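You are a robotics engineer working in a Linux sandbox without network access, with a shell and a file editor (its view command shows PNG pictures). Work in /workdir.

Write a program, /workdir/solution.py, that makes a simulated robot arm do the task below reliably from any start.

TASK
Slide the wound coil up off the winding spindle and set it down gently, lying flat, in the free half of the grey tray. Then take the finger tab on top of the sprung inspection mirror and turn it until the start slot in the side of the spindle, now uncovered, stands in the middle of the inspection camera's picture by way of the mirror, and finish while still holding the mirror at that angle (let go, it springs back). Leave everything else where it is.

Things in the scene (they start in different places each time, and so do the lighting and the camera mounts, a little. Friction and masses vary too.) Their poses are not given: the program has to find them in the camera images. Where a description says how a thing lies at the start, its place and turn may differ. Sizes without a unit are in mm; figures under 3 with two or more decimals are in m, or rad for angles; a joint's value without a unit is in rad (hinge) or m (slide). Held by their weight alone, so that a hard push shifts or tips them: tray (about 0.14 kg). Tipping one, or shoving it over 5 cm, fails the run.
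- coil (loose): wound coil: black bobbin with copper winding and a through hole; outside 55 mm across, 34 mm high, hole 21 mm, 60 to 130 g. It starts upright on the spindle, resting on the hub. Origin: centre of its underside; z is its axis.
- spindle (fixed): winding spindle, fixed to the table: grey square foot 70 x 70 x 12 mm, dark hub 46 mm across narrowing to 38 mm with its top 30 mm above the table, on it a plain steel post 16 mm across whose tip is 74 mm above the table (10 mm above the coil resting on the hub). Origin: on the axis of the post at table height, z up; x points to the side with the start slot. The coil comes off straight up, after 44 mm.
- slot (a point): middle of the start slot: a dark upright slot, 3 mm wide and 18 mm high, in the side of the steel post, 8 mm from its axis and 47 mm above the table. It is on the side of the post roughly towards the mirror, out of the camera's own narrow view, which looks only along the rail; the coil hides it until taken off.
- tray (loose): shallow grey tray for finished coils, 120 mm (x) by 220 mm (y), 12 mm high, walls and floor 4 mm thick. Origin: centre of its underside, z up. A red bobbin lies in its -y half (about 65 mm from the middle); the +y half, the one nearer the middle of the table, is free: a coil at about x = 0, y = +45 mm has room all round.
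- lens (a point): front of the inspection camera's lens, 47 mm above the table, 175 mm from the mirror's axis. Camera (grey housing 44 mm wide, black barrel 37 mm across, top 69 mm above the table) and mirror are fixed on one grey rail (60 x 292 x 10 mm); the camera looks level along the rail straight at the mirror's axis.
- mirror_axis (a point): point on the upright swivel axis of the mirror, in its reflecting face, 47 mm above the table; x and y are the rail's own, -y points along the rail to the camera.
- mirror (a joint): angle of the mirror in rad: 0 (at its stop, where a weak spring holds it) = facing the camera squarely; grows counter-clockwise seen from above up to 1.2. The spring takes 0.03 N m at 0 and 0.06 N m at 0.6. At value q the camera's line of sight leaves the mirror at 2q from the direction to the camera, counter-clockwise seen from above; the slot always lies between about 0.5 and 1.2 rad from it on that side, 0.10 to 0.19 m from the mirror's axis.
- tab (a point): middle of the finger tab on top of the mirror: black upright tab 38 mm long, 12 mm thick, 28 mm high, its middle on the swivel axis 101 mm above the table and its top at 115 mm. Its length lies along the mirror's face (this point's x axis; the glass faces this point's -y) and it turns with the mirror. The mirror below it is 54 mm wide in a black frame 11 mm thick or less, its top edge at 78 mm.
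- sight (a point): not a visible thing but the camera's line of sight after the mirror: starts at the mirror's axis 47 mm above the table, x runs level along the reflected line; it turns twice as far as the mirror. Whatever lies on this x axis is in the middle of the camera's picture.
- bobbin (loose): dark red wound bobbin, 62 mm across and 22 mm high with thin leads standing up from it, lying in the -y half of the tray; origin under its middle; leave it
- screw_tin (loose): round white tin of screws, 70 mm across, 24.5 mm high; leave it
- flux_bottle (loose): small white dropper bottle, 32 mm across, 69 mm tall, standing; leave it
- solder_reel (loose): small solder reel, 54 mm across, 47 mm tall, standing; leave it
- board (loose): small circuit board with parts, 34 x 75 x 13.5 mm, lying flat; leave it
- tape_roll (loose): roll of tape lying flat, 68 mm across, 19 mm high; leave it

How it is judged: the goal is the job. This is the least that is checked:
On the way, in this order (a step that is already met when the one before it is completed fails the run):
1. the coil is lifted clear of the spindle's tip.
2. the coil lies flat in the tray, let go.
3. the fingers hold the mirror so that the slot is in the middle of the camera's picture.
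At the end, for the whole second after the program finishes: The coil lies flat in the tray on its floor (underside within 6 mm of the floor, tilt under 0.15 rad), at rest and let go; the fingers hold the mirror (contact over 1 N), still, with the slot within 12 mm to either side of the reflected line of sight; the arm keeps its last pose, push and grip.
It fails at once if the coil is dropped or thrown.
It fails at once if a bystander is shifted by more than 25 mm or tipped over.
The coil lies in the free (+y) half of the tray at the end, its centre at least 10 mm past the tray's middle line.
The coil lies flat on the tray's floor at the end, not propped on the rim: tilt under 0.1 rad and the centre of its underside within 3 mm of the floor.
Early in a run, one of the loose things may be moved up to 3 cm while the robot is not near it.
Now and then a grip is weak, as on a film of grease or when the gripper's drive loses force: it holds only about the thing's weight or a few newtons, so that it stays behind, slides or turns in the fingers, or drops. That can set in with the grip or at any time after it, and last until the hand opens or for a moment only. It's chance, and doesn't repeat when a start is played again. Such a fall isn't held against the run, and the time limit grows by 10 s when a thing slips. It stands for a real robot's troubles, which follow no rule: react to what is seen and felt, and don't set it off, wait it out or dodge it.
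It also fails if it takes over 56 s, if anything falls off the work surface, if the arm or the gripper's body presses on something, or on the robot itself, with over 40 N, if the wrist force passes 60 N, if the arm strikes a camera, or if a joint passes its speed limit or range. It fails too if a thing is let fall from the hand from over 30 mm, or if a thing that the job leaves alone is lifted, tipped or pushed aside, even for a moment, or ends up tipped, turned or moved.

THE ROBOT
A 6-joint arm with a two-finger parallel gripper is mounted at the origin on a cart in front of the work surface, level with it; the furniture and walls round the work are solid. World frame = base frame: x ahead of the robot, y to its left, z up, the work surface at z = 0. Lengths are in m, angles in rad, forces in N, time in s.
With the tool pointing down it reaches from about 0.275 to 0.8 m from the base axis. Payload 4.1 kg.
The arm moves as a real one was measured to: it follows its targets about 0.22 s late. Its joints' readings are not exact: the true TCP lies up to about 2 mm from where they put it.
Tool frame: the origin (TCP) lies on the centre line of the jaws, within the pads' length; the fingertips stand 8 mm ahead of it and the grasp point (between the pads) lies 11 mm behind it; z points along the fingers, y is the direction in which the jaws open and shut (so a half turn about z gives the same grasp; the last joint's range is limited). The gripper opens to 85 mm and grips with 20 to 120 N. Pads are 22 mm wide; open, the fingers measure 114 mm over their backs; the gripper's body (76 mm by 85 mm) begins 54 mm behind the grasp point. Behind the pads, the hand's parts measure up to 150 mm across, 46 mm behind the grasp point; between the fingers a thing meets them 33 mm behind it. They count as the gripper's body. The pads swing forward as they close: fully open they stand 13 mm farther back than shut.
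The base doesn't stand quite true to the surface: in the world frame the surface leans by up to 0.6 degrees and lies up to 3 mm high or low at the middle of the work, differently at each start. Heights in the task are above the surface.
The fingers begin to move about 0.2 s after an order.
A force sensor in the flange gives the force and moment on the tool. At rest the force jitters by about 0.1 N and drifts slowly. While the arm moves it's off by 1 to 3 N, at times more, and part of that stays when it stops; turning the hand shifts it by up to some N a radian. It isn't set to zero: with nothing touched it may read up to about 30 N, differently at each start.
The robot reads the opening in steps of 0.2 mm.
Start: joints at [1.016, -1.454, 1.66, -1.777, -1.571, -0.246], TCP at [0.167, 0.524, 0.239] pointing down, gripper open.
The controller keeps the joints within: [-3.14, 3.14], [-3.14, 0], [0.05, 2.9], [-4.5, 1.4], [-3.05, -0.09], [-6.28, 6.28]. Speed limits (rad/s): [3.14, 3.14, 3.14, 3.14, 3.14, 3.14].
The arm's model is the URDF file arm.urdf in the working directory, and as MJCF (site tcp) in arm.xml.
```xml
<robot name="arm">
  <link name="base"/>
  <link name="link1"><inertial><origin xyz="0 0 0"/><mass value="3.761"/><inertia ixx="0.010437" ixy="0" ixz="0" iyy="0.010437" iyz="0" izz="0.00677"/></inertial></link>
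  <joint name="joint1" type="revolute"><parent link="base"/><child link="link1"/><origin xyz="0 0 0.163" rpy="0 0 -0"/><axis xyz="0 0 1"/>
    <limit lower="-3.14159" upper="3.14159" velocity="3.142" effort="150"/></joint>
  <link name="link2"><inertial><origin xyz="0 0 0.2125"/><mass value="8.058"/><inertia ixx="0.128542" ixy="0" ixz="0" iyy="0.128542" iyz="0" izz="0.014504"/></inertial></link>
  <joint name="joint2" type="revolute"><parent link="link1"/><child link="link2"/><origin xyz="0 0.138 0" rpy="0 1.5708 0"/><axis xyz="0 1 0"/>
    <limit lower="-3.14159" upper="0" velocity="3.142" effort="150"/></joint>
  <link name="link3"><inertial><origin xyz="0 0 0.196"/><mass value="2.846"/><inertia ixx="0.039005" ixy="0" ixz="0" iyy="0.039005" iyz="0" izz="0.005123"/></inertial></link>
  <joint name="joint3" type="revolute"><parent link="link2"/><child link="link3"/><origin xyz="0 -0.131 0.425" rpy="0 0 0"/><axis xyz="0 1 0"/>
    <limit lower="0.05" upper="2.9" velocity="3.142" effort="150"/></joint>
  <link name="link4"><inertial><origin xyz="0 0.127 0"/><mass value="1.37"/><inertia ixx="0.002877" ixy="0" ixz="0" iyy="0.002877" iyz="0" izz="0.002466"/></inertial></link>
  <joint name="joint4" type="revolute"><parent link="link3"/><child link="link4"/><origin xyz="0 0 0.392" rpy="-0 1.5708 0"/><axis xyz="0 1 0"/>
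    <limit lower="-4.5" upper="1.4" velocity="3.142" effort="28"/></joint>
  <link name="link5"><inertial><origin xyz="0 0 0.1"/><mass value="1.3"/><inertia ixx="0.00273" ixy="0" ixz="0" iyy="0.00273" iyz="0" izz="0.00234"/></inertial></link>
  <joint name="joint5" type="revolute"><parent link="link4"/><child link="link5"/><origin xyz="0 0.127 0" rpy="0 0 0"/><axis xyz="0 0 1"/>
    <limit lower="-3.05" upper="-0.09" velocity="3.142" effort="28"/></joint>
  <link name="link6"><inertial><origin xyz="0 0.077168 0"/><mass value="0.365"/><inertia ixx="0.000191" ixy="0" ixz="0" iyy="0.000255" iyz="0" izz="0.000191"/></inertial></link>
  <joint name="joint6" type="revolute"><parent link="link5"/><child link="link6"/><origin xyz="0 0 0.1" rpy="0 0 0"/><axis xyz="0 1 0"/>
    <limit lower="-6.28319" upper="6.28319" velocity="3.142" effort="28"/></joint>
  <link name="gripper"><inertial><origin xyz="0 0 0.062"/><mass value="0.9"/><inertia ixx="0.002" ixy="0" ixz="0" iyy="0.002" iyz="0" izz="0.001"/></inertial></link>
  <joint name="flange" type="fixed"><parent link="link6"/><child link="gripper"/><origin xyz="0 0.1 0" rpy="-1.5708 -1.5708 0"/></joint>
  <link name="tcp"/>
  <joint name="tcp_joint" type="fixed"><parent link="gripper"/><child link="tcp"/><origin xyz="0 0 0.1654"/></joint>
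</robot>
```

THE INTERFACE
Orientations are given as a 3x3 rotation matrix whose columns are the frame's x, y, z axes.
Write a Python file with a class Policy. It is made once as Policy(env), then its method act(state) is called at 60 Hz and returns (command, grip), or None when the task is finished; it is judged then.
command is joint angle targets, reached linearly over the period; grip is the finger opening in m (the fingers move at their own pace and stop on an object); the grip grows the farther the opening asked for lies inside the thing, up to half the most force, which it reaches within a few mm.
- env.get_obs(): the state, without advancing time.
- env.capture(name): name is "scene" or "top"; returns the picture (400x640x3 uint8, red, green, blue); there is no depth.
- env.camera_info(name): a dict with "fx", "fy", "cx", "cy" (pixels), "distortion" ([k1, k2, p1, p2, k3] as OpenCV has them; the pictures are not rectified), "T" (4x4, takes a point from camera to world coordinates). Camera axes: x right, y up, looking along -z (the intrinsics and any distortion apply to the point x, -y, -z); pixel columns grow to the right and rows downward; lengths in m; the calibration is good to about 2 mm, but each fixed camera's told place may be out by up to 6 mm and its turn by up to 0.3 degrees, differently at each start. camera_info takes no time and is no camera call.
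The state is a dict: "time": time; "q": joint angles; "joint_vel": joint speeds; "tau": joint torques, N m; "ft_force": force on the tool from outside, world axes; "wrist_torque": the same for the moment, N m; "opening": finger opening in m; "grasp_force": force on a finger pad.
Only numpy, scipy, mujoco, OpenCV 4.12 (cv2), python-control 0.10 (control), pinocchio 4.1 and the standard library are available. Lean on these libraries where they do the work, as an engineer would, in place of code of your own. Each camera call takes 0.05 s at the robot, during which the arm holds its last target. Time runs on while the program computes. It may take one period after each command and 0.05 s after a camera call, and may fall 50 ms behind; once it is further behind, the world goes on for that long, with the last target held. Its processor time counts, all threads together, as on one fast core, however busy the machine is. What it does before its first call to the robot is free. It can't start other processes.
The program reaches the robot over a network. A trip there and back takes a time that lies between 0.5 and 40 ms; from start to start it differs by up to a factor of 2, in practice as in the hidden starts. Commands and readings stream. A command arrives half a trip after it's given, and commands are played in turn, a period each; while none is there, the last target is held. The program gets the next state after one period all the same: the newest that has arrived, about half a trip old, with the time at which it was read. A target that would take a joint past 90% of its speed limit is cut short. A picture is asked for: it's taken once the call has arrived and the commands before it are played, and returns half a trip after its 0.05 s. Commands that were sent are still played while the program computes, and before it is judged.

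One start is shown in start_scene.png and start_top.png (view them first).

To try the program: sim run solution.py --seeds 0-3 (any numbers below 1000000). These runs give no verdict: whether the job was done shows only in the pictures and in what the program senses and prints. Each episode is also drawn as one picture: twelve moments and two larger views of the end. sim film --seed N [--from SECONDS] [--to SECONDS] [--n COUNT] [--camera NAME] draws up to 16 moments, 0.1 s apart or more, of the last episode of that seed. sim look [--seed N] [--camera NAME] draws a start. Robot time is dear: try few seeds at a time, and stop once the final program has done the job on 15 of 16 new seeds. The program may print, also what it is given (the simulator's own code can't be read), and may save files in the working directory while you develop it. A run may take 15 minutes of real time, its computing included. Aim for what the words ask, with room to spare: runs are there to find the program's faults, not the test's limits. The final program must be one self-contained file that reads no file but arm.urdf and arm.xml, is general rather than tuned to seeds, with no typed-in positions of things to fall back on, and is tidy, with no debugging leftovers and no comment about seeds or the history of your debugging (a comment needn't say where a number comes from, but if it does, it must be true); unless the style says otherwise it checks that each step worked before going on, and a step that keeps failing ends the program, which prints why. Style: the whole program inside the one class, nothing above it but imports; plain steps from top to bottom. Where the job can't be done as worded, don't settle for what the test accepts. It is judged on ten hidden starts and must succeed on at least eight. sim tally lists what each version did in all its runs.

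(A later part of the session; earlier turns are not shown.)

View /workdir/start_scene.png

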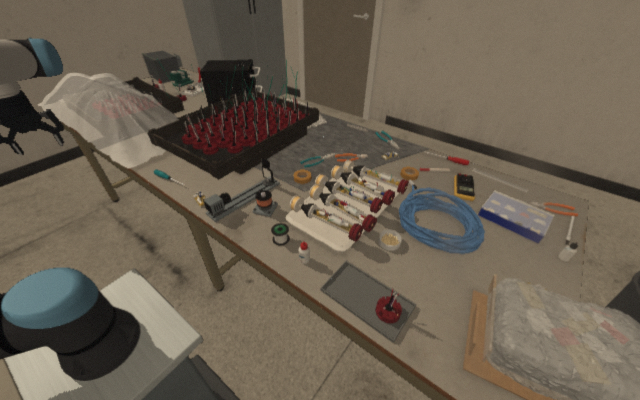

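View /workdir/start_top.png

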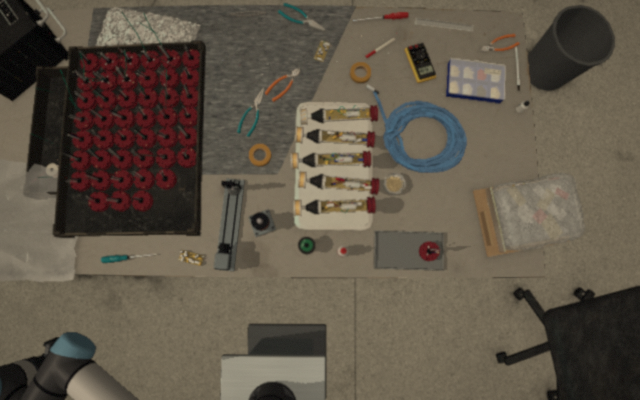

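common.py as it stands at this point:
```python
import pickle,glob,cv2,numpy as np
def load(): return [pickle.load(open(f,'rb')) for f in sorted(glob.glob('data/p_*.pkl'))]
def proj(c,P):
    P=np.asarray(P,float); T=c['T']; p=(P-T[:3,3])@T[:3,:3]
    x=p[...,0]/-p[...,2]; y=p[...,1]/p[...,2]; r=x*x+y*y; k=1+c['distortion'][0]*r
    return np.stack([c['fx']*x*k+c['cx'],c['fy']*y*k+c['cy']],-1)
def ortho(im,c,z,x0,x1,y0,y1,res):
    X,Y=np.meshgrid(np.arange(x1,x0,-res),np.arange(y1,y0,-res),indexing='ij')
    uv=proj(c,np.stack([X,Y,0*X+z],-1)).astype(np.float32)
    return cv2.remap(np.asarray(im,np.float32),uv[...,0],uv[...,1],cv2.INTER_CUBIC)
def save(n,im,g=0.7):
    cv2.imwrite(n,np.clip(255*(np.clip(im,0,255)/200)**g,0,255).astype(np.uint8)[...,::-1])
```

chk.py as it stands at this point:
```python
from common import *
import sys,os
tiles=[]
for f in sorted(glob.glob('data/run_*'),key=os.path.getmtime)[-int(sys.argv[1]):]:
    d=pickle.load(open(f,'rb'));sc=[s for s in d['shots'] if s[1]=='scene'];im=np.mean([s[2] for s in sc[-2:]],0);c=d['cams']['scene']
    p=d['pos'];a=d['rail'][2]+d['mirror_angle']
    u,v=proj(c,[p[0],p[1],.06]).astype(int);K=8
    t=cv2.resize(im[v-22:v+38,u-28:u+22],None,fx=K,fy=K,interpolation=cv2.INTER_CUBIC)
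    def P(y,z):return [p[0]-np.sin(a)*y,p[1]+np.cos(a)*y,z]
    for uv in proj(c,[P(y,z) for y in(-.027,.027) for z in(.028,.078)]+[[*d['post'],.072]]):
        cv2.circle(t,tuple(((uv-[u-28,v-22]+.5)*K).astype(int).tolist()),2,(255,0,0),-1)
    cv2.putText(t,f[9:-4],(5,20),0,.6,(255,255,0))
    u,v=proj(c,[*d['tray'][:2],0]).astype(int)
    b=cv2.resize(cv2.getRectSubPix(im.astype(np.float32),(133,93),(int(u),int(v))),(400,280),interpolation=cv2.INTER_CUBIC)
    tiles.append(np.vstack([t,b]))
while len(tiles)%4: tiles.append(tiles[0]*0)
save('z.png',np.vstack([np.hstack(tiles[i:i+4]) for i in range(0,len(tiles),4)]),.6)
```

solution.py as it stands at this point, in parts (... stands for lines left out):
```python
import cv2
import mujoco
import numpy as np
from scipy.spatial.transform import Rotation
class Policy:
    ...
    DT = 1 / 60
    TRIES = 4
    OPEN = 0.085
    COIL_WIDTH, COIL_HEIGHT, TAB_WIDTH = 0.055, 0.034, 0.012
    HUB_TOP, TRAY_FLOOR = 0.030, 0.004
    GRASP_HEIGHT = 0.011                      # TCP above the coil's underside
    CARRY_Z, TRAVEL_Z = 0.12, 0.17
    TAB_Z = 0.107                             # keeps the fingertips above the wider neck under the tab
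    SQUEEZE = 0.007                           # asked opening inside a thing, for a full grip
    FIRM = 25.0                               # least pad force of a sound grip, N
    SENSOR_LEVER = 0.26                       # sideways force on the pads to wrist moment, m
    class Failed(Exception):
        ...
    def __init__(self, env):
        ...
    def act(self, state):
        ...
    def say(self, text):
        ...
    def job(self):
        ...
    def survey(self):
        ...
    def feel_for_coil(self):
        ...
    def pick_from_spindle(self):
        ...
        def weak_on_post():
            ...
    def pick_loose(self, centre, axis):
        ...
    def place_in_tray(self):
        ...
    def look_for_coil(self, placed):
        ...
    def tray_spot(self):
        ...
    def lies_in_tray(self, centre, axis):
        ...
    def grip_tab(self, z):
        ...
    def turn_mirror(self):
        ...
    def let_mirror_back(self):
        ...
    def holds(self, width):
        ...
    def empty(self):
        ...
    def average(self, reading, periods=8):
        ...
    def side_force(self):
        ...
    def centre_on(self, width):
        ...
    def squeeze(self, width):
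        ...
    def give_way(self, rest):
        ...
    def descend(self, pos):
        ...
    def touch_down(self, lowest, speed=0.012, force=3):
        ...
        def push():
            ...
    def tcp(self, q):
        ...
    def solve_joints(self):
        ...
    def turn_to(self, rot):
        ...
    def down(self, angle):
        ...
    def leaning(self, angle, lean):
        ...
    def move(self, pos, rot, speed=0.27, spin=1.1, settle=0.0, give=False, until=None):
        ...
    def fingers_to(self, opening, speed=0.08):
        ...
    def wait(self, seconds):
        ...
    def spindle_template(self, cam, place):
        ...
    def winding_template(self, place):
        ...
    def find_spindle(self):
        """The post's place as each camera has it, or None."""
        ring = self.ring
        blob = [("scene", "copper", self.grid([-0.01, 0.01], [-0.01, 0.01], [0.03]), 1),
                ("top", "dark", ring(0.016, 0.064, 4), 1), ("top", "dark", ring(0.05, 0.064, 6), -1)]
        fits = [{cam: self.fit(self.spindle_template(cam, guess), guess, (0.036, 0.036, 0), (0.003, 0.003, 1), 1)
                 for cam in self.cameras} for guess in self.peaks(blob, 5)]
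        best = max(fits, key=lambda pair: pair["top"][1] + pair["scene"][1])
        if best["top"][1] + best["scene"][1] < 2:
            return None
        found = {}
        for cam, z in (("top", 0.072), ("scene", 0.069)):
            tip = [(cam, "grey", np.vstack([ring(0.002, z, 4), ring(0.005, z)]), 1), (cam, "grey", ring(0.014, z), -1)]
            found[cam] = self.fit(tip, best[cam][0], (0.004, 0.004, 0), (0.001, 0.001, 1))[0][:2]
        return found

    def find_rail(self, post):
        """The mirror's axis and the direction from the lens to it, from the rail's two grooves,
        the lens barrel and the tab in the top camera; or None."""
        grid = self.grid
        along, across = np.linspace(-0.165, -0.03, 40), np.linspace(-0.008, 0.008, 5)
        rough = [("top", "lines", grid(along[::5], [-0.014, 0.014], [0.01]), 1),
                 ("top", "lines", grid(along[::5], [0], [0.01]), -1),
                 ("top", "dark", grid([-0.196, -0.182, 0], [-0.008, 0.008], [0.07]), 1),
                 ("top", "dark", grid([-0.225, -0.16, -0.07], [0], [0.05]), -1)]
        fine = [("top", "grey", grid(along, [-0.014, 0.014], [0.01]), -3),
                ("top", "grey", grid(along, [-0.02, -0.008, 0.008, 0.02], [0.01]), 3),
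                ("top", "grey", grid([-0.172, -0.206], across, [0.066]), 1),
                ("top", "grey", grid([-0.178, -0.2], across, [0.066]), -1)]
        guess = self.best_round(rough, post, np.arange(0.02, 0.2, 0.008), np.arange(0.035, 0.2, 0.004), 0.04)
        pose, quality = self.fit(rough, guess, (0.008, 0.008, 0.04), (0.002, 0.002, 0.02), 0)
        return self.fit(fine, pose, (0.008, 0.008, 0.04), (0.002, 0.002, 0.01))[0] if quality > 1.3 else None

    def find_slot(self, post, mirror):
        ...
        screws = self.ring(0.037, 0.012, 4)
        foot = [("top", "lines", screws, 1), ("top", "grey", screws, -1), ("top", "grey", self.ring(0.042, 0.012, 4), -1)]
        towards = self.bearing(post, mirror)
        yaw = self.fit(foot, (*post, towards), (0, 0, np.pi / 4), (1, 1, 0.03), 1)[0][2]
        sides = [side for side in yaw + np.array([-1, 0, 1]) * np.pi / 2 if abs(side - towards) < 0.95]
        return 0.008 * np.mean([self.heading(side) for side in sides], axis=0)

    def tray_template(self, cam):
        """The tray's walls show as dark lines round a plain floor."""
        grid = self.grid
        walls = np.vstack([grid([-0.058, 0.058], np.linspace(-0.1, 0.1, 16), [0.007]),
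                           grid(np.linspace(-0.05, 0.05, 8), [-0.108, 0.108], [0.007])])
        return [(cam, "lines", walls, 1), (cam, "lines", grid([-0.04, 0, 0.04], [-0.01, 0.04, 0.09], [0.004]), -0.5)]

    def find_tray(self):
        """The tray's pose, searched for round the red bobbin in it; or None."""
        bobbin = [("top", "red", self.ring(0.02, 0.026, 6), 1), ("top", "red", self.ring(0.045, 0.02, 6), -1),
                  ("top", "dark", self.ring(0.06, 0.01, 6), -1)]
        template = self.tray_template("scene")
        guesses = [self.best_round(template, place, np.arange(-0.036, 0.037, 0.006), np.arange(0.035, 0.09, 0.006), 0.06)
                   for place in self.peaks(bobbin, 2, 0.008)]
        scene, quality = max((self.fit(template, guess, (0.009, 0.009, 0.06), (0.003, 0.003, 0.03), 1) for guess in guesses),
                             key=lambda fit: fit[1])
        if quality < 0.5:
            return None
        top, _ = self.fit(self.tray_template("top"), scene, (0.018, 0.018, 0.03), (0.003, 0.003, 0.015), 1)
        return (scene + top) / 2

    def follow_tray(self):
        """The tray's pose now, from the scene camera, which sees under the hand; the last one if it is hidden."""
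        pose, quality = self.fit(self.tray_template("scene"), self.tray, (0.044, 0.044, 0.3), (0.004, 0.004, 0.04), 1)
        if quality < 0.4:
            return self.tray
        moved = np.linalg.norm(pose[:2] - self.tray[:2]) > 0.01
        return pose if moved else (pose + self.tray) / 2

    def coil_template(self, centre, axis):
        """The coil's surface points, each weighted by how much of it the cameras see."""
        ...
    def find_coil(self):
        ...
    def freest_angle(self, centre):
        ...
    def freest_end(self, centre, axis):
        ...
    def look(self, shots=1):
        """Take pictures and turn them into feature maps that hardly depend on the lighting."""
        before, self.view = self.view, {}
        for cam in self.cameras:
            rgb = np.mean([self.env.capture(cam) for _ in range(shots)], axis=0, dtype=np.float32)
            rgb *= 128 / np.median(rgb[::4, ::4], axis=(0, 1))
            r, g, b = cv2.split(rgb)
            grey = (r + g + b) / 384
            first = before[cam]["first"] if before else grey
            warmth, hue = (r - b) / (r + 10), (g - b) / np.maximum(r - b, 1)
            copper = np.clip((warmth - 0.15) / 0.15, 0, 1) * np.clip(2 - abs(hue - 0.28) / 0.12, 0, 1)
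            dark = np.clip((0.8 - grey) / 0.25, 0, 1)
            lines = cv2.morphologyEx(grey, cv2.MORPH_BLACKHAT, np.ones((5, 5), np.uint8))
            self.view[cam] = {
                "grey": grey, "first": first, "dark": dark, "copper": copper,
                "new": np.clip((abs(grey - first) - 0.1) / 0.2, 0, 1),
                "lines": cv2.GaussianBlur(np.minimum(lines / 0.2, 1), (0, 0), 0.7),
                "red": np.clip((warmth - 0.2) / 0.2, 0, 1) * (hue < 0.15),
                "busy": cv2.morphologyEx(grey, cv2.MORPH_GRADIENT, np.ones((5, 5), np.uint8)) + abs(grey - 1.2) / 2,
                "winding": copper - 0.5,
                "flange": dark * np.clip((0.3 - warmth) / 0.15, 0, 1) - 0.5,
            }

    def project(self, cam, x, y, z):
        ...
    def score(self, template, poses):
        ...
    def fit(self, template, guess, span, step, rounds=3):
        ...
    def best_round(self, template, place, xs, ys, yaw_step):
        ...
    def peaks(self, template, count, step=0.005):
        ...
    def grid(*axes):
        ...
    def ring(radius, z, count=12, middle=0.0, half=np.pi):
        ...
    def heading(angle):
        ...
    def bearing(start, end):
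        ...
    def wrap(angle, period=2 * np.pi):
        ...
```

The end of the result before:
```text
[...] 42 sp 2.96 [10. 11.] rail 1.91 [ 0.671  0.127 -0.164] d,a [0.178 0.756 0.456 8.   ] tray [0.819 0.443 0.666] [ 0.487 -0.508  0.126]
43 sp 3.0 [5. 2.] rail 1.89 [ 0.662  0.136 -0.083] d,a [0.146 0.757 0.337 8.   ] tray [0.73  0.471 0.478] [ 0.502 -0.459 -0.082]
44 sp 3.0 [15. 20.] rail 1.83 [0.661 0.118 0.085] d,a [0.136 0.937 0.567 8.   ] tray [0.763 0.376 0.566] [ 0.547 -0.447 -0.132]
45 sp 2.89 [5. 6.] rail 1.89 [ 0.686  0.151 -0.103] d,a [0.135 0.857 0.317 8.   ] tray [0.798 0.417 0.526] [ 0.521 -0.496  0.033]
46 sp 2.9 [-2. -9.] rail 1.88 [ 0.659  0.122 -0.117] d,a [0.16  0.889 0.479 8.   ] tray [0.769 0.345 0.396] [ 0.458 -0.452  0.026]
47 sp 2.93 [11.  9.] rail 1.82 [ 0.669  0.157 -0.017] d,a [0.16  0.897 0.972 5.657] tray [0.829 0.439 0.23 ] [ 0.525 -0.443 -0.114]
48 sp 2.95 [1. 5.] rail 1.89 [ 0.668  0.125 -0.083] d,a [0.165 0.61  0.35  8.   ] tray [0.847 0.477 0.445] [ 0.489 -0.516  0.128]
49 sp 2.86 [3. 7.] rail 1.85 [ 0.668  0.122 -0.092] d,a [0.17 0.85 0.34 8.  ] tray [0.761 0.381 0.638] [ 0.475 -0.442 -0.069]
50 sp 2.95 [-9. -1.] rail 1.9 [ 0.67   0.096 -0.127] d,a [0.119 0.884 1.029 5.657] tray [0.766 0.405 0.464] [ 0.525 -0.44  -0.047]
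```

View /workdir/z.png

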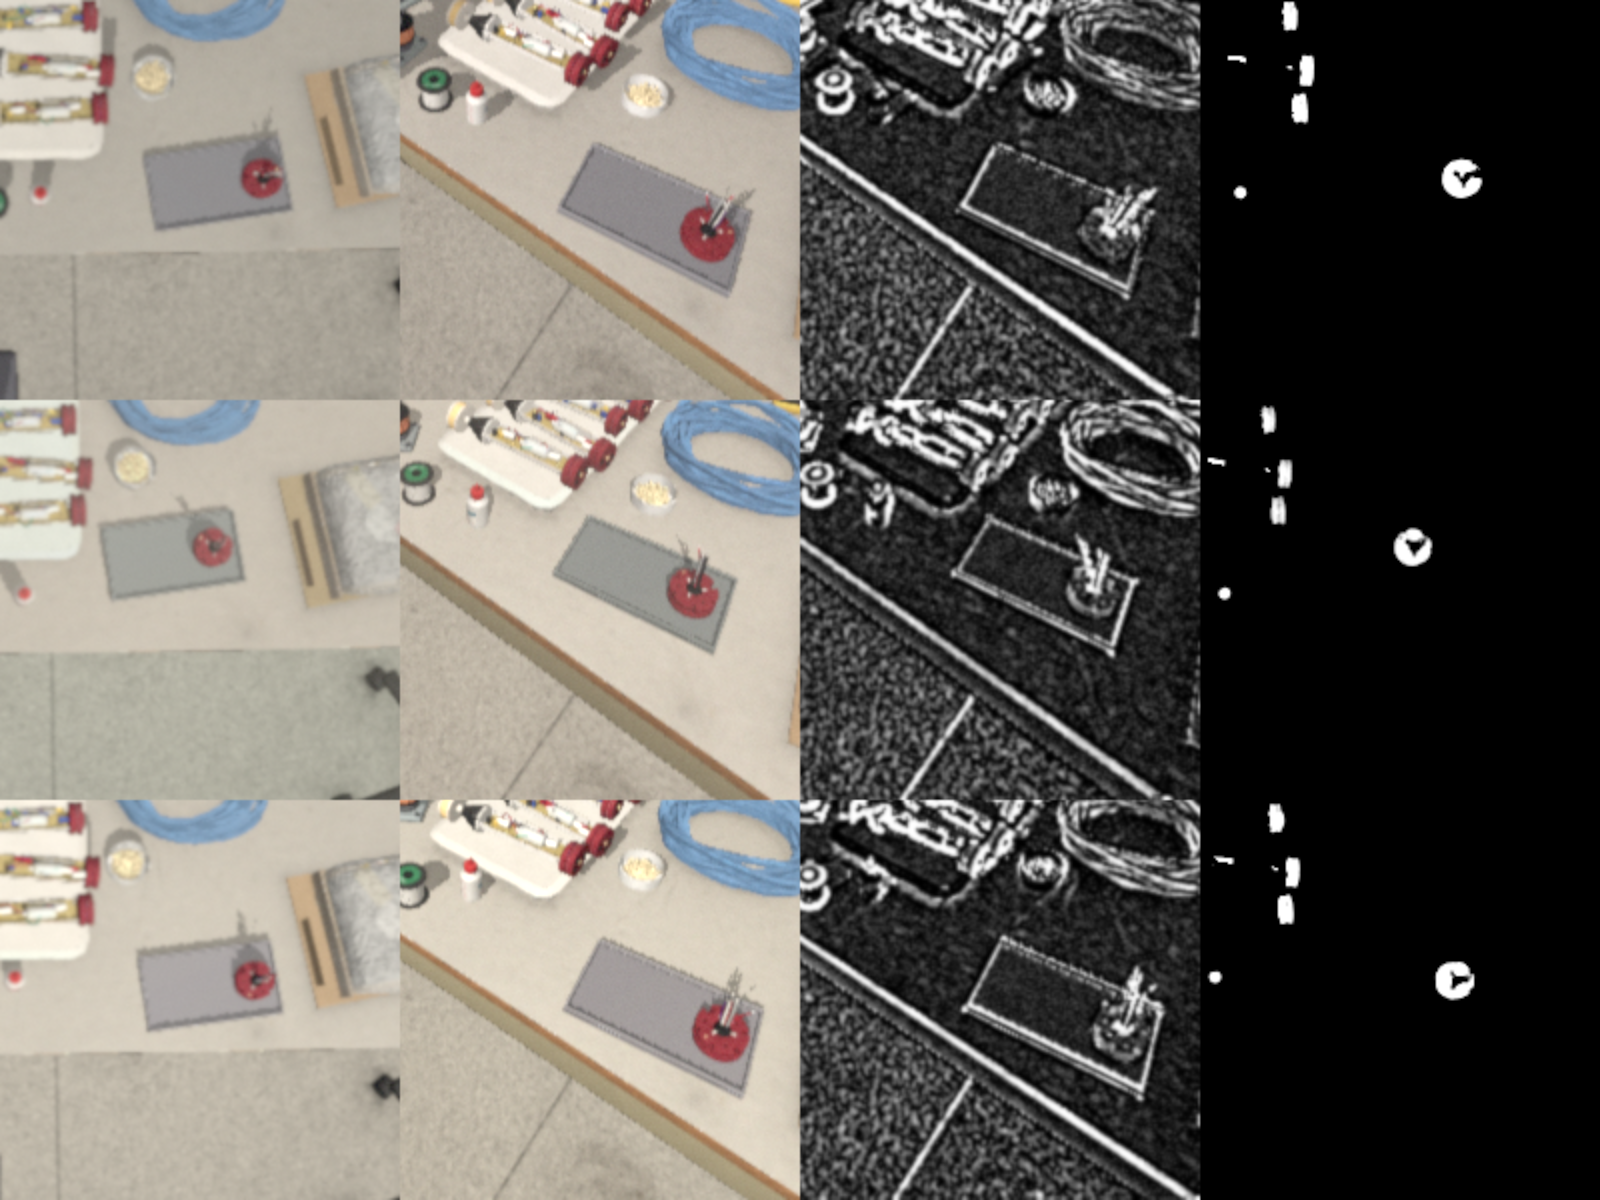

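```bash
cd /workdir; python3 - <<'E'
s=open('solution.py').read()
def rep(a,b):
    global s
    assert s.count(a)==1,a
    s=s.replace(a,b)
def between(a,b,new):
    global s
    i=s.index(a);j=s.index(b,i);s=s[:i]+new+s[j:]
between("    def tray_template","    def follow_tray",'''    def tray_template(self, cam):
        """The tray's walls show as dark lines or as edges, with plain ground on both sides of them."""
        grid = self.grid

        def rectangle(x, y):
            return np.vstack([grid([-x, x], np.linspace(-0.1, 0.1, 16), [0.007]),
                              grid(np.linspace(-0.05, 0.05, 8), [-y, y], [0.007])])

        return [(cam, "outline", rectangle(0.059, 0.109), 1), (cam, "outline", rectangle(0.075, 0.125)[::2], -0.25),
                (cam, "outline", grid([-0.04, 0, 0.04], [-0.01, 0.04, 0.09], [0.004]), -0.5)]

    def find_tray(self):
        """The tray's pose, searched for round the red bobbin in it; or None."""
        bobbin = [("top", "red", self.ring(0.02, 0.026, 6), 1), ("top", "red", self.ring(0.045, 0.02, 6), -1),
                  ("top", "dark", self.ring(0.06, 0.01, 6), -1)]
        template = self.tray_template("scene")
        guesses = [self.best_round(template, place, np.arange(-0.036, 0.037, 0.006), np.arange(0.035, 0.09, 0.006), 0.06)
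                   for place in self.peaks(bobbin, 3, 0.008)]
        fits = [self.fit(template, guess, (0.009, 0.009, 0.06), (0.003, 0.003, 0.03), 1) for guess in guesses]
        scene, quality = max(fits, key=lambda fit: fit[1])
        if quality < 0.45:
            return None
        top, _ = self.fit(self.tray_template("top"), scene, (0.021, 0.021, 0.03), (0.003, 0.003, 0.015), 1)
        return (scene + top) / 2

''')
rep('''            self.view[cam] = {''','''            edges = cv2.morphologyEx(grey, cv2.MORPH_GRADIENT, np.ones((3, 3), np.uint8))
            self.view[cam] = {''')
rep('''                "red":''','''                "outline": cv2.GaussianBlur(np.clip(np.maximum(lines, edges) / 0.18 - 0.2, 0, 1), (0, 0), 0.7),
                "red":''')
rep('("scene", 0.069)','("scene", 0.071)')
rep("if quality > 1.3 else","if quality > 1.1 else")
open('solution.py','w').write(s)
t=open('tv2.py').read()
t=t[:t.index("    print(i")]+'''    al=np.linspace(-.15,-.04,40);g=p.grid
    T=[("scene","grey",g(al,[-.014,.014],[.01]),-1),("scene","grey",g(al,[-.021,-.007,.007,.021],[.01]),1)]
    r2=r.copy();r2[:2]+=sp['scene']-sp['top']
    r3=fit(T,r2,(0,.006,.05),(1,.001,.005))[0]
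    p.tray=t+[.02,-.02,0];Q.clear();ft=p.follow_tray()
    print(i,'yaw diff %.3f'%(r3[2]-r[2]),'tray',qt,t,'follow',((ft-t)*1e3).round(),round(Q[0],2))
    u,v=proj(d['top_info'],[*t[:2],0]).astype(int);K=2.5
    im=cv2.resize(d['top'][0][v-32:v+32,u-48:u+48],None,fx=K,fy=K)
    c,s=p.heading(t[2])
    for uv in proj(d['top_info'],[[t[0]+c*x-s*y,t[1]+s*x+c*y,.01] for x,y in [(0,.048),*g([-.06,.06],[-.11,.11])]]): cv2.circle(im,tuple(((uv-[u-48,v-32]+.5)*K).astype(int).tolist()),2,(0,0,255),-1)
    tiles.append(im)
while len(tiles)%8: tiles.append(tiles[0]*0)
save('z.png',np.vstack([np.hstack(tiles[i:i+8]) for i in range(0,len(tiles),8)]))
'''
open('tv3.py','w').write(t)
E
python3 tv3.py
```

View /workdir/z.png

```text
0 yaw diff -0.002 tray [0.989 0.434 0.502 0.884] [ 0.472 -0.48  -0.014] follow [ 4. -5.  0.] 0.99
1 yaw diff 0.008 tray [0.967 0.445 0.418 0.8  ] [ 0.51  -0.475  0.088] follow [-3. -3.  0.] 0.97
2 yaw diff 0.004 tray [0.976 0.41  0.47  0.799] [ 0.498 -0.44  -0.094] follow [-5.  0.  0.] 0.98
3 yaw diff -0.002 tray [0.965 0.431 0.45  0.853] [ 0.478 -0.5    0.141] follow [-3.  3.  0.] 0.97
4 yaw diff 0.009 tray [0.959 0.436 0.546 0.915] [ 0.538 -0.438 -0.029] follow [  4.  -1. -13.] 0.96
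5 yaw diff 0.005 tray [0.975 0.444 0.459 0.932] [ 0.495 -0.44  -0.077] follow [ 1. -1. 13.] 0.98
6 yaw diff -0.001 tray [0.986 0.42  0.436 0.908] [ 0.509 -0.51  -0.122] follow [3. 3. 0.] 0.99
7 yaw diff -0.008 tray [0.955 0.444 0.463 0.882] [ 0.526 -0.429  0.011] follow [ -4.  -1. -13.] 0.95
8 yaw diff -0.000 tray [0.953 0.432 0.563 0.947] [ 0.541 -0.434  0.086] follow [-3.  1.  0.] 0.95
9 yaw diff -0.007 tray [0.968 0.48  0.47  0.884] [ 0.507 -0.44  -0.122] follow [4. 0. 0.] 0.97
10 yaw diff -0.013 tray [0.965 0.456 0.43  0.81 ] [ 0.555 -0.428  0.123] follow [1. 1. 0.] 0.96
11 yaw diff 0.001 tray [0.942 0.409 0.476 0.874] [ 0.495 -0.471 -0.054] follow [ 1. -3.  0.] 0.94
12 yaw diff 0.015 tray [0.968 0.488 0.407 0.886] [ 0.504 -0.488 -0.017] follow [ 1. -4. 13.] 0.97
13 yaw diff -0.002 tray [0.97  0.426 0.969 0.838] [ 0.493 -0.51   0.011] follow [-4. -1.  0.] 0.97
14 yaw diff 0.004 tray [0.908 0.452 0.385 0.849] [ 0.505 -0.486  0.131] follow [-1. -1.  0.] 0.91
15 yaw diff -0.004 tray [0.982 0.439 0.471 0.892] [ 0.488 -0.432 -0.057] follow [-7.  0.  0.] 0.98
16 yaw diff -0.004 tray [0.963 0.444 0.447 0.868] [ 0.534 -0.447 -0.019] follow [  0.   0. -13.] 0.96
17 yaw diff -0.013 tray [0.919 0.463 0.386 0.881] [ 0.529 -0.455 -0.102] follow [3. 5. 0.] 0.92
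18 yaw diff -0.005 tray [0.962 0.448 0.495 0.948] [ 0.499 -0.46   0.016] follow [-3. -3.  0.] 0.96
19 yaw diff -0.001 tray [0.968 0.514 0.446 0.84 ] [ 0.532 -0.444  0.046] follow [ 1. -5.  0.] 0.97
20 yaw diff -0.012 tray [0.946 0.447 0.472 0.902] [ 0.531 -0.43   0.143] follow [ -1.   0. -13.] 0.95
21 yaw diff -0.007 tray [0.901 0.414 0.409 0.849] [ 0.544 -0.448  0.123] follow [-9. -4.  0.] 0.9
22 yaw diff -0.002 tray [0.948 0.425 0.513 0.85 ] [ 0.471 -0.466 -0.079] follow [-1. -4. 13.] 0.95
23 yaw diff 0.005 tray [0.974 0.447 0.492 0.863] [ 0.512 -0.502  0.093] follow [ 1. -3.  0.] 0.97
24 yaw diff 0.002 tray [0.912 0.473 0.444 0.722] [ 0.475 -0.406  0.028] follow [-3.  1. 13.] 0.91
25 yaw diff -0.004 tray [0.964 0.449 0.427 0.876] [ 0.525 -0.464 -0.034] follow [-3.  0.  0.] 0.96
26 yaw diff -0.001 tray [0.884 0.462 0.483 0.757] [ 0.476 -0.381  0.053] follow [-1.  4.  0.] 0.88
27 yaw diff -0.010 tray [0.964 0.428 0.445 0.888] [ 0.515 -0.434 -0.094] follow [1. 1. 0.] 0.96
28 yaw diff -0.004 tray [0.965 0.455 0.481 0.853] [ 0.531 -0.447  0.063] follow [-1. -8.  0.] 0.96
29 yaw diff 0.003 tray [0.971 0.419 0.434 0.733] [ 0.495 -0.495 -0.134] follow [-1. -1.  0.] 0.97
30 yaw diff -0.009 tray [0.951 0.951 0.476 0.897] [ 0.55  -0.449  0.093] follow [  1.   1. -13.] 0.95
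31 yaw diff -0.002 tray [0.93  0.35  0.421 0.855] [ 0.499 -0.501  0.118] follow [-3. -3.  0.] 0.93
32 yaw diff -0.006 tray [0.956 0.432 0.519 0.804] [ 0.506 -0.438  0.041] follow [ 1. -1.  0.] 0.95
33 yaw diff -0.012 tray [0.981 0.49  0.981 0.935] [ 0.499 -0.455 -0.059] follow [  0.  -1. -13.] 0.98
34 yaw diff -0.021 tray [0.955 0.433 0.506 0.862] [ 0.465 -0.455  0.038] follow [ 0. -4.  0.] 0.95
35 yaw diff -0.013 tray [0.981 0.433 0.454 0.922] [ 0.542 -0.457  0.081] follow [0. 0. 0.] 0.98
36 yaw diff 0.002 tray [0.963 0.466 0.433 0.844] [ 0.539 -0.443  0.018] follow [ 4. -5.  0.] 0.96
37 yaw diff -0.010 tray [0.968 0.445 0.486 0.861] [ 0.486 -0.436  0.013] follow [-1.  4. 13.] 0.97
38 yaw diff -0.011 tray [0.969 0.431 0.408 0.978] [ 0.52  -0.497 -0.132] follow [-1.  3. 13.] 0.97
39 yaw diff -0.006 tray [0.943 0.463 0.477 0.88 ] [ 0.537 -0.468  0.123] follow [3. 4. 0.] 0.94
40 yaw diff 0.013 tray [0.926 0.418 0.503 0.918] [ 0.546 -0.439  0.001] follow [-3. -3.  0.] 0.93
41 yaw diff 0.002 tray [0.95  0.543 0.431 0.885] [ 0.524 -0.429 -0.127] follow [ 0. -4.  0.] 0.95
42 yaw diff -0.006 tray [0.976 0.407 0.442 0.903] [ 0.488 -0.508  0.118] follow [7. 4. 0.] 0.98
43 yaw diff -0.025 tray [0.968 0.478 0.458 0.925] [ 0.503 -0.459 -0.084] follow [1. 0. 0.] 0.97
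44 yaw diff -0.009 tray [0.962 0.458 0.962 0.884] [ 0.548 -0.449 -0.132] follow [7. 7. 0.] 0.96
45 yaw diff -0.026 tray [0.982 0.443 0.44  0.903] [ 0.522 -0.497  0.038] follow [ 0. -3.  0.] 0.98
46 yaw diff 0.001 tray [0.917 0.514 0.427 0.723] [ 0.459 -0.452  0.031] follow [ 0. -5.  0.] 0.92
47 yaw diff 0.005 tray [0.981 0.459 0.43  0.685] [ 0.526 -0.442 -0.109] follow [ 5. -1.  0.] 0.98
48 yaw diff -0.005 tray [0.962 0.399 0.461 0.851] [ 0.491 -0.517  0.118] follow [1. 0. 0.] 0.96
49 yaw diff 0.002 tray [0.738 0.403 0.738 0.71 ] [ 0.479 -0.441 -0.059] follow [ 4.  7. 27.] 0.74
50 yaw diff -0.001 tray [0.873 0.431 0.473 0.798] [ 0.525 -0.443 -0.054] follow [-4.  1.  0.] 0.87
```

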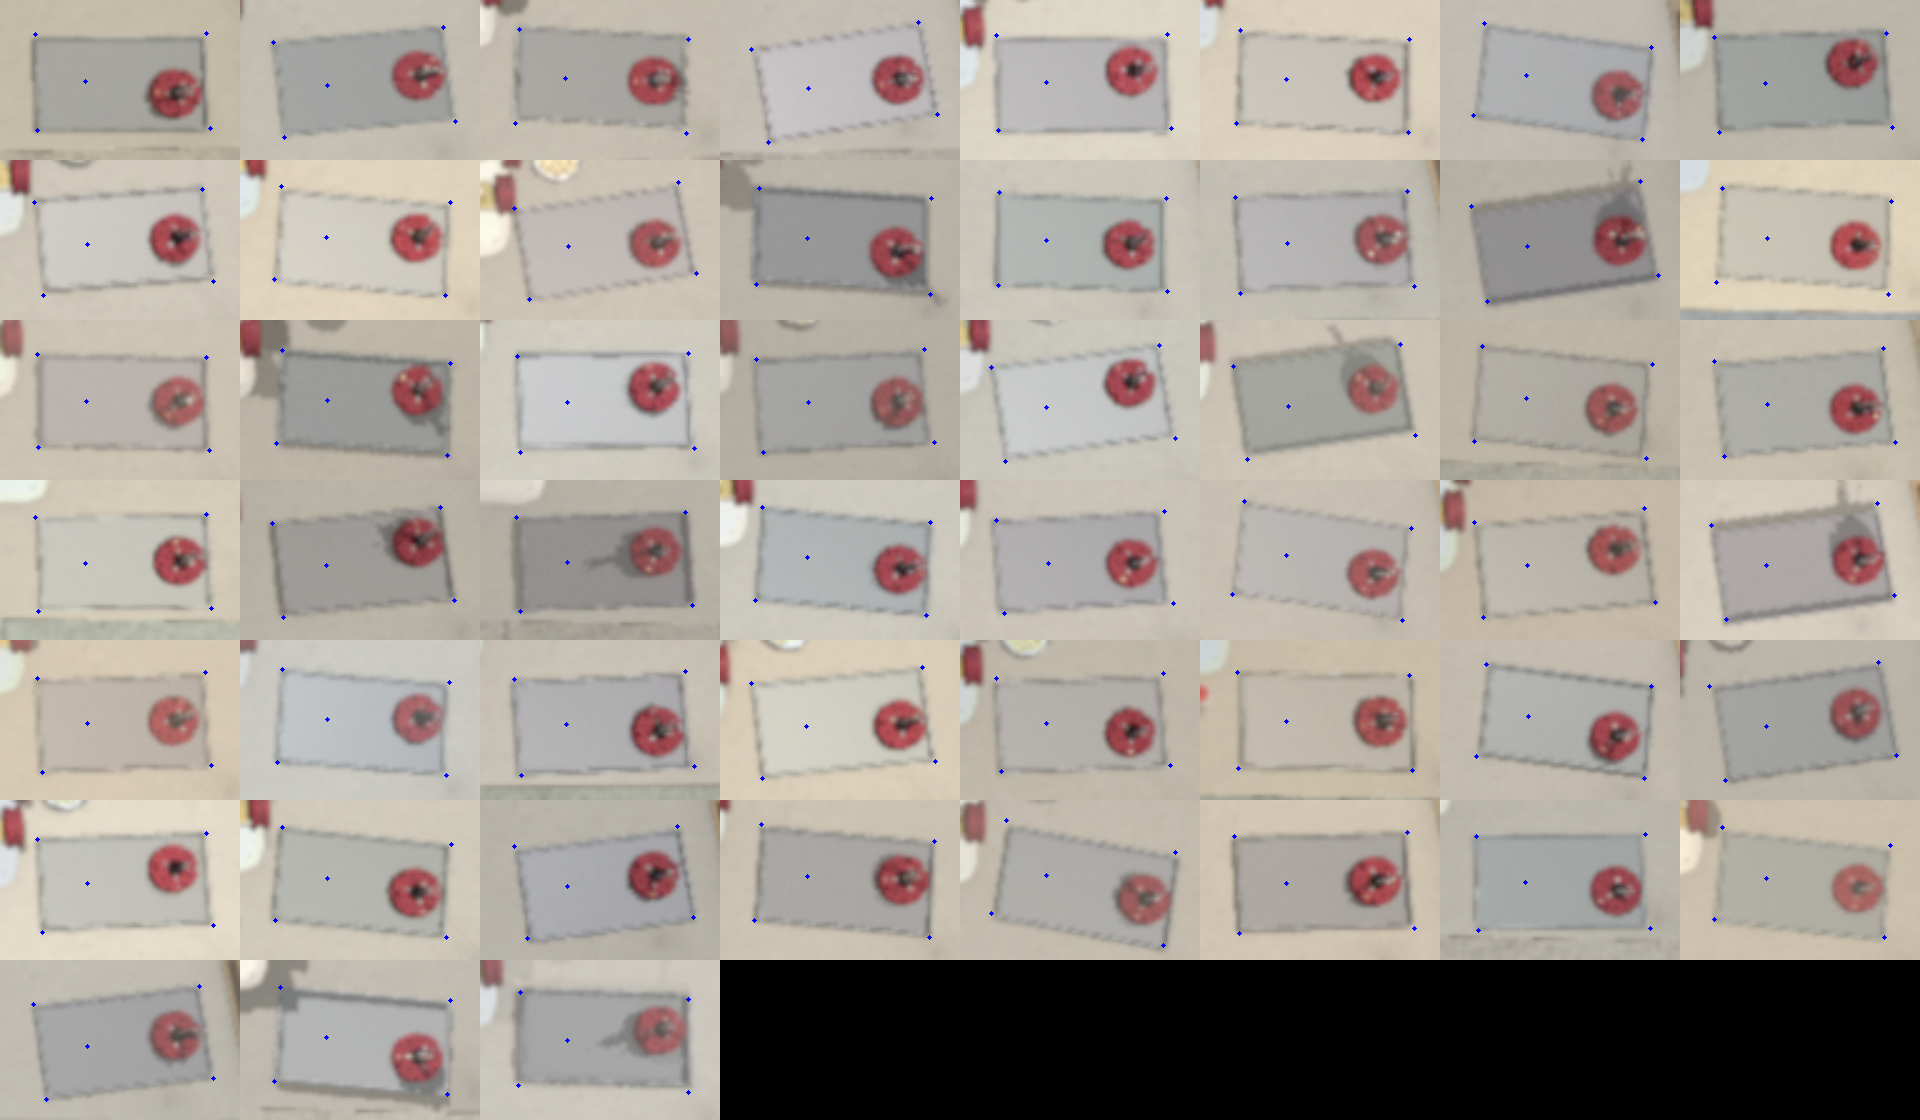

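```bash
cd /workdir; sed -i 's/if quality < 0.45:/if quality < 0.6:/; s/if quality < 0.4:/if quality < 0.5:/' solution.py
cat > tv4.py <<'E'
from common import *
import solution
np.set_printoptions(precision=3,suppress=True,linewidth=200)
obs=load()[0]['obs']
for f in sorted(glob.glob('data/run_*')):
    d=pickle.load(open(f,'rb'));sh=d['shots'][4:-4];it=iter(sh)
    class Env:
        def capture(s,n): return next(it)[2]
        def camera_info(s,n): return d['cams'][n]
        def get_obs(s): return obs
    p=solution.Policy(Env());out=[]
    for k in range(len(sh)//2):
        p.look();pose,q=p.fit(p.tray_template('scene'),d['tray']+[.02,.015,0],(0.044, 0.044, 0.3), (0.004, 0.004, 0.04), 1)
        out.append('%s %.2f'%(((pose-d['tray'])[:2]*1e3).round(),q))
    print(f[9:-4],out)
E
python3 tv4.py
```

```text
15176931 ['[-5. -8.] 0.80', '[-4. -2.] 0.84']
15243709 ['[0. 0.] 0.78', '[3. 0.] 0.85']
15243720 ['[-1. -8.] 0.81', '[ 3. -4.] 0.81']
15243890 ['[-1. -1.] 0.82', '[3. 0.] 0.87']
15243963 ['[-3.  0.] 0.83', '[0. 0.] 0.84']
15290174 ['[-3. -5.] 0.81', '[-0.  2.] 0.84']
15291292 ['[-1. -2.] 0.74', '[-1. -1.] 0.89']
15456752 ['[-3. -4.] 0.90', '[-4.  2.] 0.80', '[-4.  2.] 0.82']
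15514837 ['[ 1. -2.] 0.94', '[ 0. -1.] 0.69', '[3. 2.] 0.84']
15595484 ['[ 1. -5.] 0.74', '[1. 3.] 0.86', '[1. 3.] 0.77']
15681032 ['[ 1. -1.] 0.87', '[-11.  34.] 0.49', '[1. 2.] 0.85']
15829739 ['[1. 0.] 0.83', '[1. 3.] 0.80']
```

```bash
cd /workdir; sed -i 's/if quality < 0.5:/if quality < 0.58:/' solution.py; sim run solution.py --seeds 400-407 | grep -v "lies flat\|drawn"; sim run solution.py --seeds 408-415 | grep -v "lies flat\|drawn"
```

```text
seed 400: ran (39.68 s, 0.2 s of it while the program computed)
  peaks (forces smoothed over 0.04 s; joint_speed as a share of its limit): {'wrist_N': 13.56, 'joint_speed': 0.58}
  printed:
     14.7 s  the grip has gone weak; setting the coil back to grip it again
     29.8 s  coil seen flat at (2, 48) mm in the tray's frame
     38.4 s  holding the mirror at 0.381 rad
seed 401: ran (36.82 s, 0.21 s of it while the program computed)
  peaks (forces smoothed over 0.04 s; joint_speed as a share of its limit): {'wrist_N': 12.32, 'joint_speed': 0.58}
  printed:
     26.4 s  coil seen flat at (2, 49) mm in the tray's frame
     35.5 s  holding the mirror at 0.565 rad
seed 402: ran (35.41 s, 0.22 s of it while the program computed)
  peaks (forces smoothed over 0.04 s; joint_speed as a share of its limit): {'wrist_N': 14.23, 'joint_speed': 0.58}
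  printed:
     25.6 s  coil seen flat at (3, 49) mm in the tray's frame
     34.1 s  holding the mirror at 0.377 rad
seed 403: ran (36.59 s, 0.27 s of it while the program computed)
  peaks (forces smoothed over 0.04 s; joint_speed as a share of its limit): {'wrist_N': 12.42, 'joint_speed': 0.58}
  printed:
     26.2 s  coil seen flat at (3, 48) mm in the tray's frame
     35.3 s  holding the mirror at 0.490 rad
seed 404: ran (35.41 s, 0.1 s of it while the program computed)
  peaks (forces smoothed over 0.04 s; joint_speed as a share of its limit): {'wrist_N': 15.65, 'joint_speed': 0.58}
  printed:
     25.6 s  coil seen flat at (-1, 55) mm in the tray's frame
     34.1 s  holding the mirror at 0.374 rad
seed 405: ran (35.69 s, 0.14 s of it while the program computed)
  peaks (forces smoothed over 0.04 s; joint_speed as a share of its limit): {'wrist_N': 13.11, 'joint_speed': 0.58}
  printed:
     25.7 s  coil seen flat at (1, 48) mm in the tray's frame
     34.4 s  holding the mirror at 0.442 rad
seed 406: ran (36.45 s, 0.17 s of it while the program computed)
  peaks (forces smoothed over 0.04 s; joint_speed as a share of its limit): {'wrist_N': 13.06, 'joint_speed': 0.58}
  printed:
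     26.6 s  coil seen flat at (2, 46) mm in the tray's frame
     35.1 s  holding the mirror at 0.417 rad
seed 407: ran (37.32 s, 0.26 s of it while the program computed)
  peaks (forces smoothed over 0.04 s; joint_speed as a share of its limit): {'wrist_N': 13.04, 'joint_speed': 0.58}
  printed:
     27.0 s  coil seen flat at (3, 51) mm in the tray's frame
     36.0 s  holding the mirror at 0.523 rad
8 run
seed 408: ran (43.2 s, 0.17 s of it while the program computed)
  peaks (forces smoothed over 0.04 s; joint_speed as a share of its limit): {'wrist_N': 12.44, 'joint_speed': 0.58}
  printed:
     15.2 s  the grip has gone weak; setting the coil back to grip it again
     33.0 s  coil seen flat at (-0, 45) mm in the tray's frame
     41.9 s  holding the mirror at 0.470 rad
seed 409: ran (35.77 s, 0.25 s of it while the program computed)
  peaks (forces smoothed over 0.04 s; joint_speed as a share of its limit): {'wrist_N': 11.19, 'joint_speed': 0.58}
  printed:
     26.2 s  coil seen flat at (2, 48) mm in the tray's frame
     34.5 s  holding the mirror at 0.307 rad
seed 410: ran (40.53 s, 0.25 s of it while the program computed)
  peaks (forces smoothed over 0.04 s; joint_speed as a share of its limit): {'wrist_N': 11.48, 'joint_speed': 0.58}
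  printed:
     13.7 s  the grip is not firm
     15.5 s  the grip has gone weak; setting the coil back to grip it again
     30.6 s  coil seen flat at (-1, 47) mm in the tray's frame
     39.2 s  holding the mirror at 0.434 rad
seed 411: ran (35.23 s, 0.34 s of it while the program computed)
  peaks (forces smoothed over 0.04 s; joint_speed as a share of its limit): {'wrist_N': 11.22, 'joint_speed': 0.58}
  printed:
     25.3 s  coil seen flat at (4, 49) mm in the tray's frame
     33.9 s  holding the mirror at 0.441 rad
seed 412: ran (40.1 s, 0.2 s of it while the program computed)
  peaks (forces smoothed over 0.04 s; joint_speed as a share of its limit): {'wrist_N': 16.63, 'joint_speed': 0.58}
  printed:
     14.8 s  the grip has gone weak; setting the coil back to grip it again
     29.8 s  coil seen flat at (-2, 51) mm in the tray's frame
     38.8 s  holding the mirror at 0.526 rad
seed 413: ran (35.19 s, 0.24 s of it while the program computed)
  peaks (forces smoothed over 0.04 s; joint_speed as a share of its limit): {'wrist_N': 12.24, 'joint_speed': 0.58}
  printed:
     24.9 s  coil seen flat at (-1, 47) mm in the tray's frame
     33.9 s  holding the mirror at 0.521 rad
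seed 414: ran (37.46 s, 0.42 s of it while the program computed)
  peaks (forces smoothed over 0.04 s; joint_speed as a share of its limit): {'wrist_N': 15.57, 'joint_speed': 0.58}
  printed:
     26.6 s  coil seen flat at (8, 49) mm in the tray's frame
     36.1 s  holding the mirror at 0.522 rad
seed 415: ran (37.86 s, 0.09 s of it while the program computed)
  peaks (forces smoothed over 0.04 s; joint_speed as a share of its limit): {'wrist_N': 12.24, 'joint_speed': 0.58}
  printed:
     27.2 s  coil seen flat at (3, 47) mm in the tray's frame
     36.5 s  holding the mirror at 0.535 rad
8 run
```

```bash
cd /workdir; sim tally | tail -4; python3 - <<'E'
import glob,cv2,numpy as np
T=[]
for s in range(400,416):
    im=cv2.imread(glob.glob(f'pics/film_*_{s}.png')[0])[675:,600:]
    t=cv2.resize(im[130:400,170:490],None,fx=1.5,fy=1.5,interpolation=cv2.INTER_CUBIC);t=(255*(t/220.)**.7).clip(0,255).astype(np.uint8)
    cv2.putText(t,str(s),(5,395),0,.7,(0,255,255),2);T.append(t)
cv2.imwrite('z.png',np.vstack([np.hstack(T[i:i+4]) for i in range(0,16,4)]))
E
grep -n "dbg\|seed\|pickle" solution.py; python3 -m pyflakes solution.py 2>&1 | head -3; mkdir -p scratch; mv inj* dev.py exp.py probe.py m.py m2.py m3.py v.py vis.py tv*.py chk.py pl.py common.py tail.txt *.pkl *.npy z2.png data scratch/; ls
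```

View /workdir/z.png

```text
version 13, solution.py: 8 runs, on seeds 100-107; peak wrist force 16 N, highest fall 0 mm, largest shift of a thing to be left alone 0 mm
version 14, solution.py: 8 runs, on seeds 200-207; peak wrist force 14 N, highest fall 0 mm, largest shift of a thing to be left alone 0 mm
version 15, probe.py: 37 runs, on seeds 205,300-335; peak wrist force 0 N, highest fall 0 mm, largest shift of a thing to be left alone 0 mm
version 16, solution.py as it stands: 16 runs, on seeds 400-415; peak wrist force 17 N, highest fall 0 mm, largest shift of a thing to be left alone 0 mm
arm.urdf
arm.xml
pics
scratch
solution.py
start_scene.png
start_top.png
z.png
```

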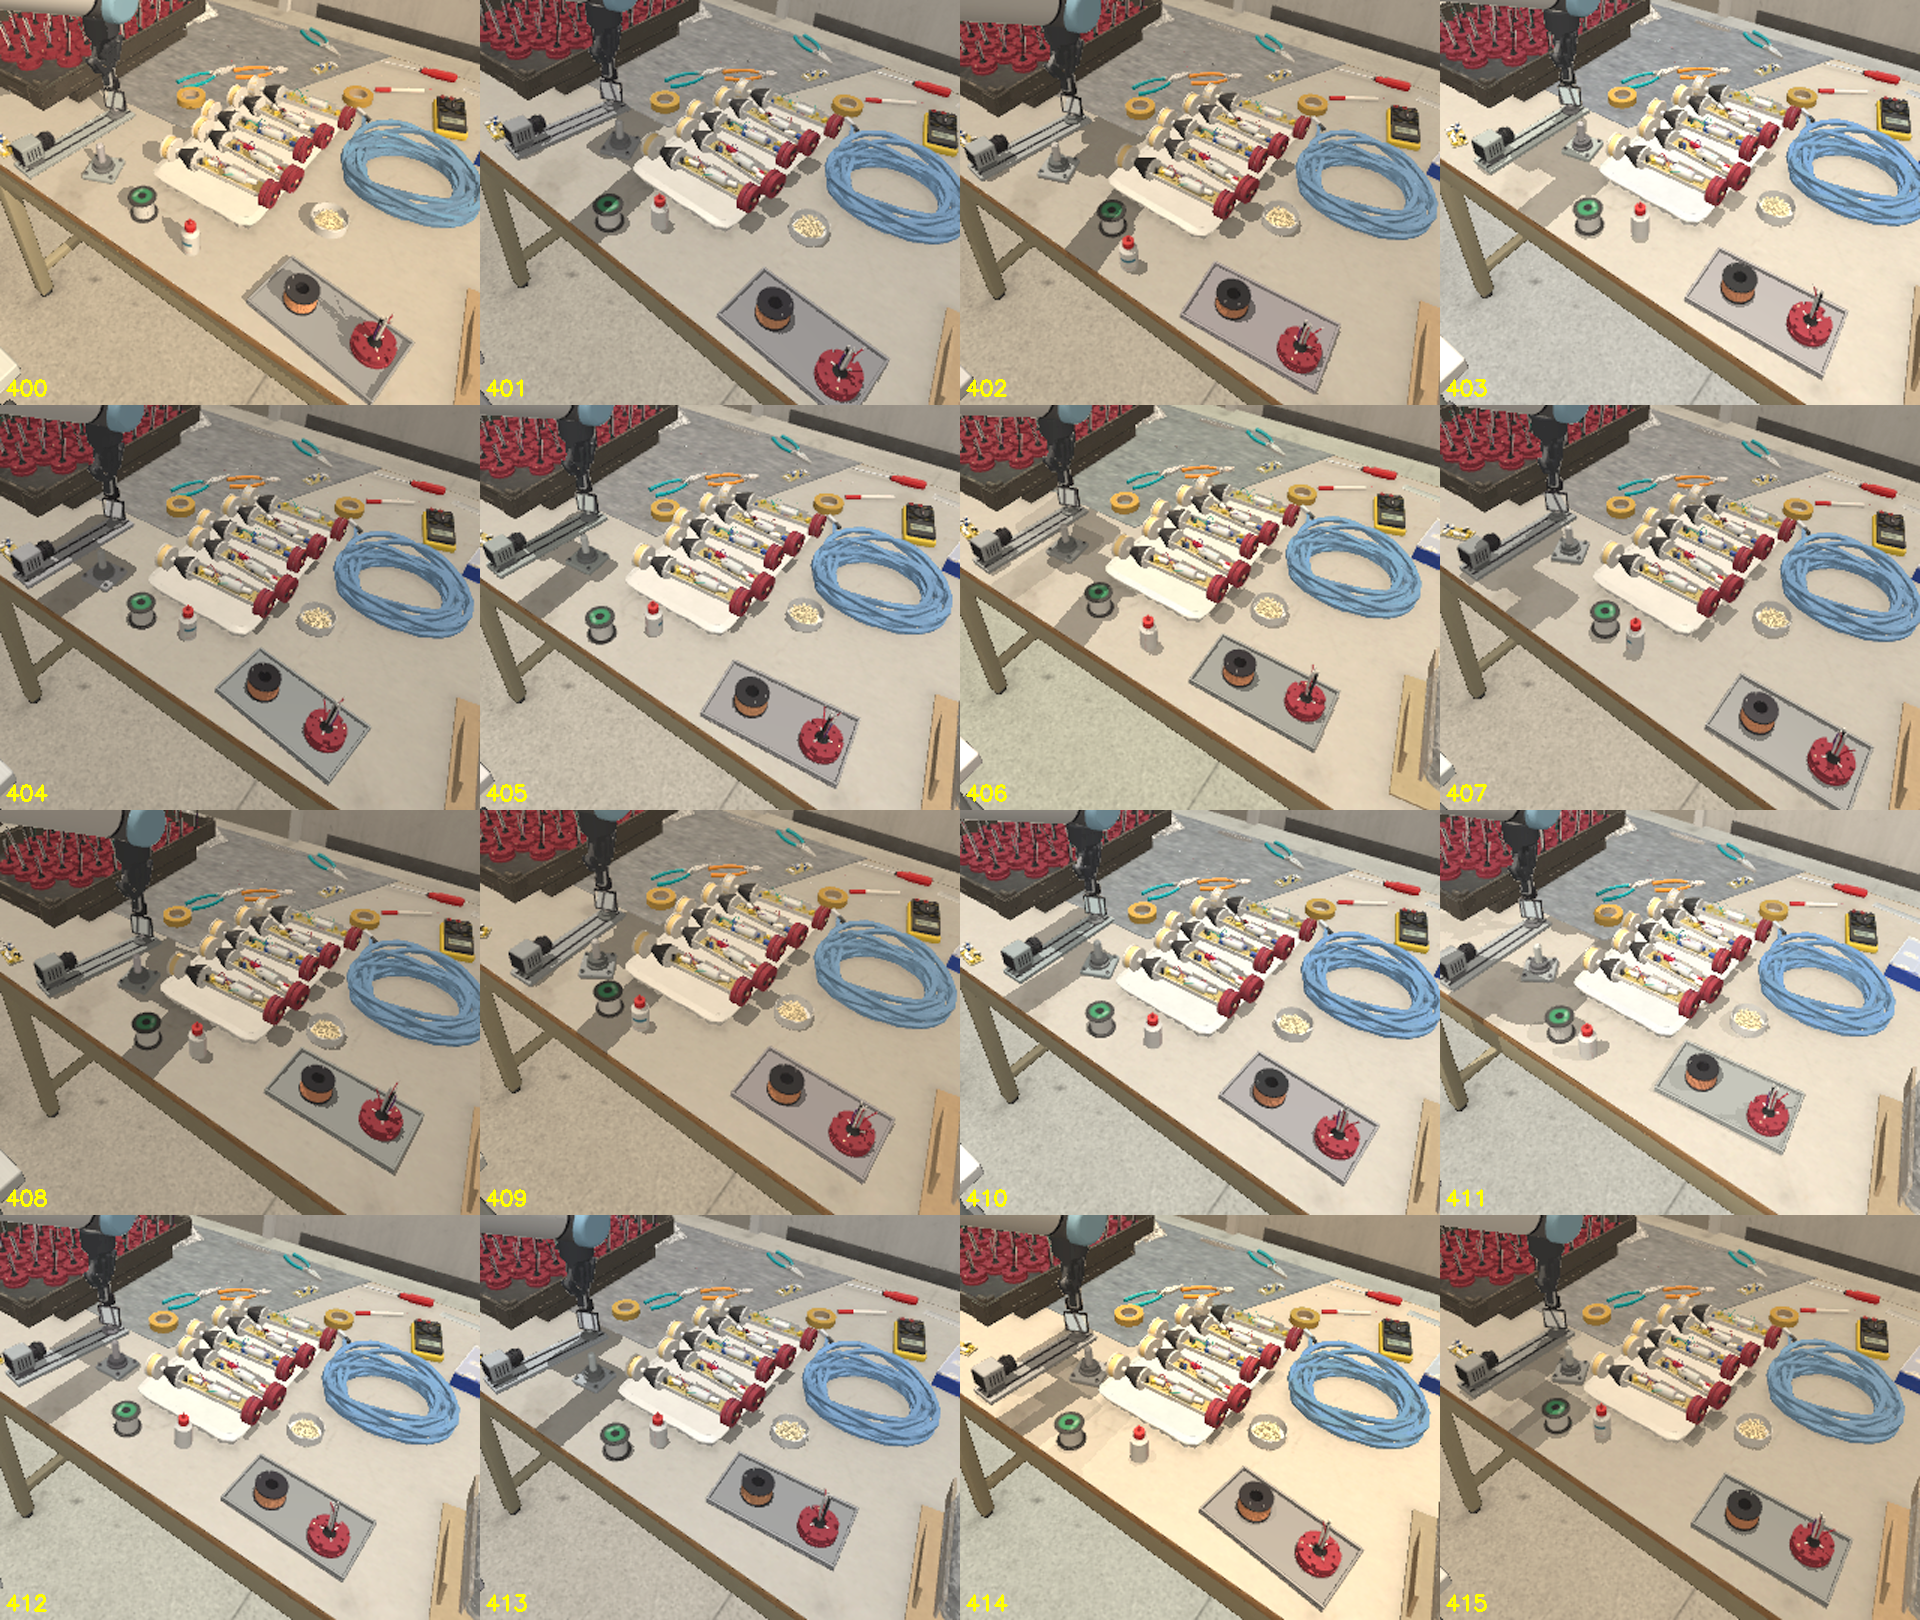

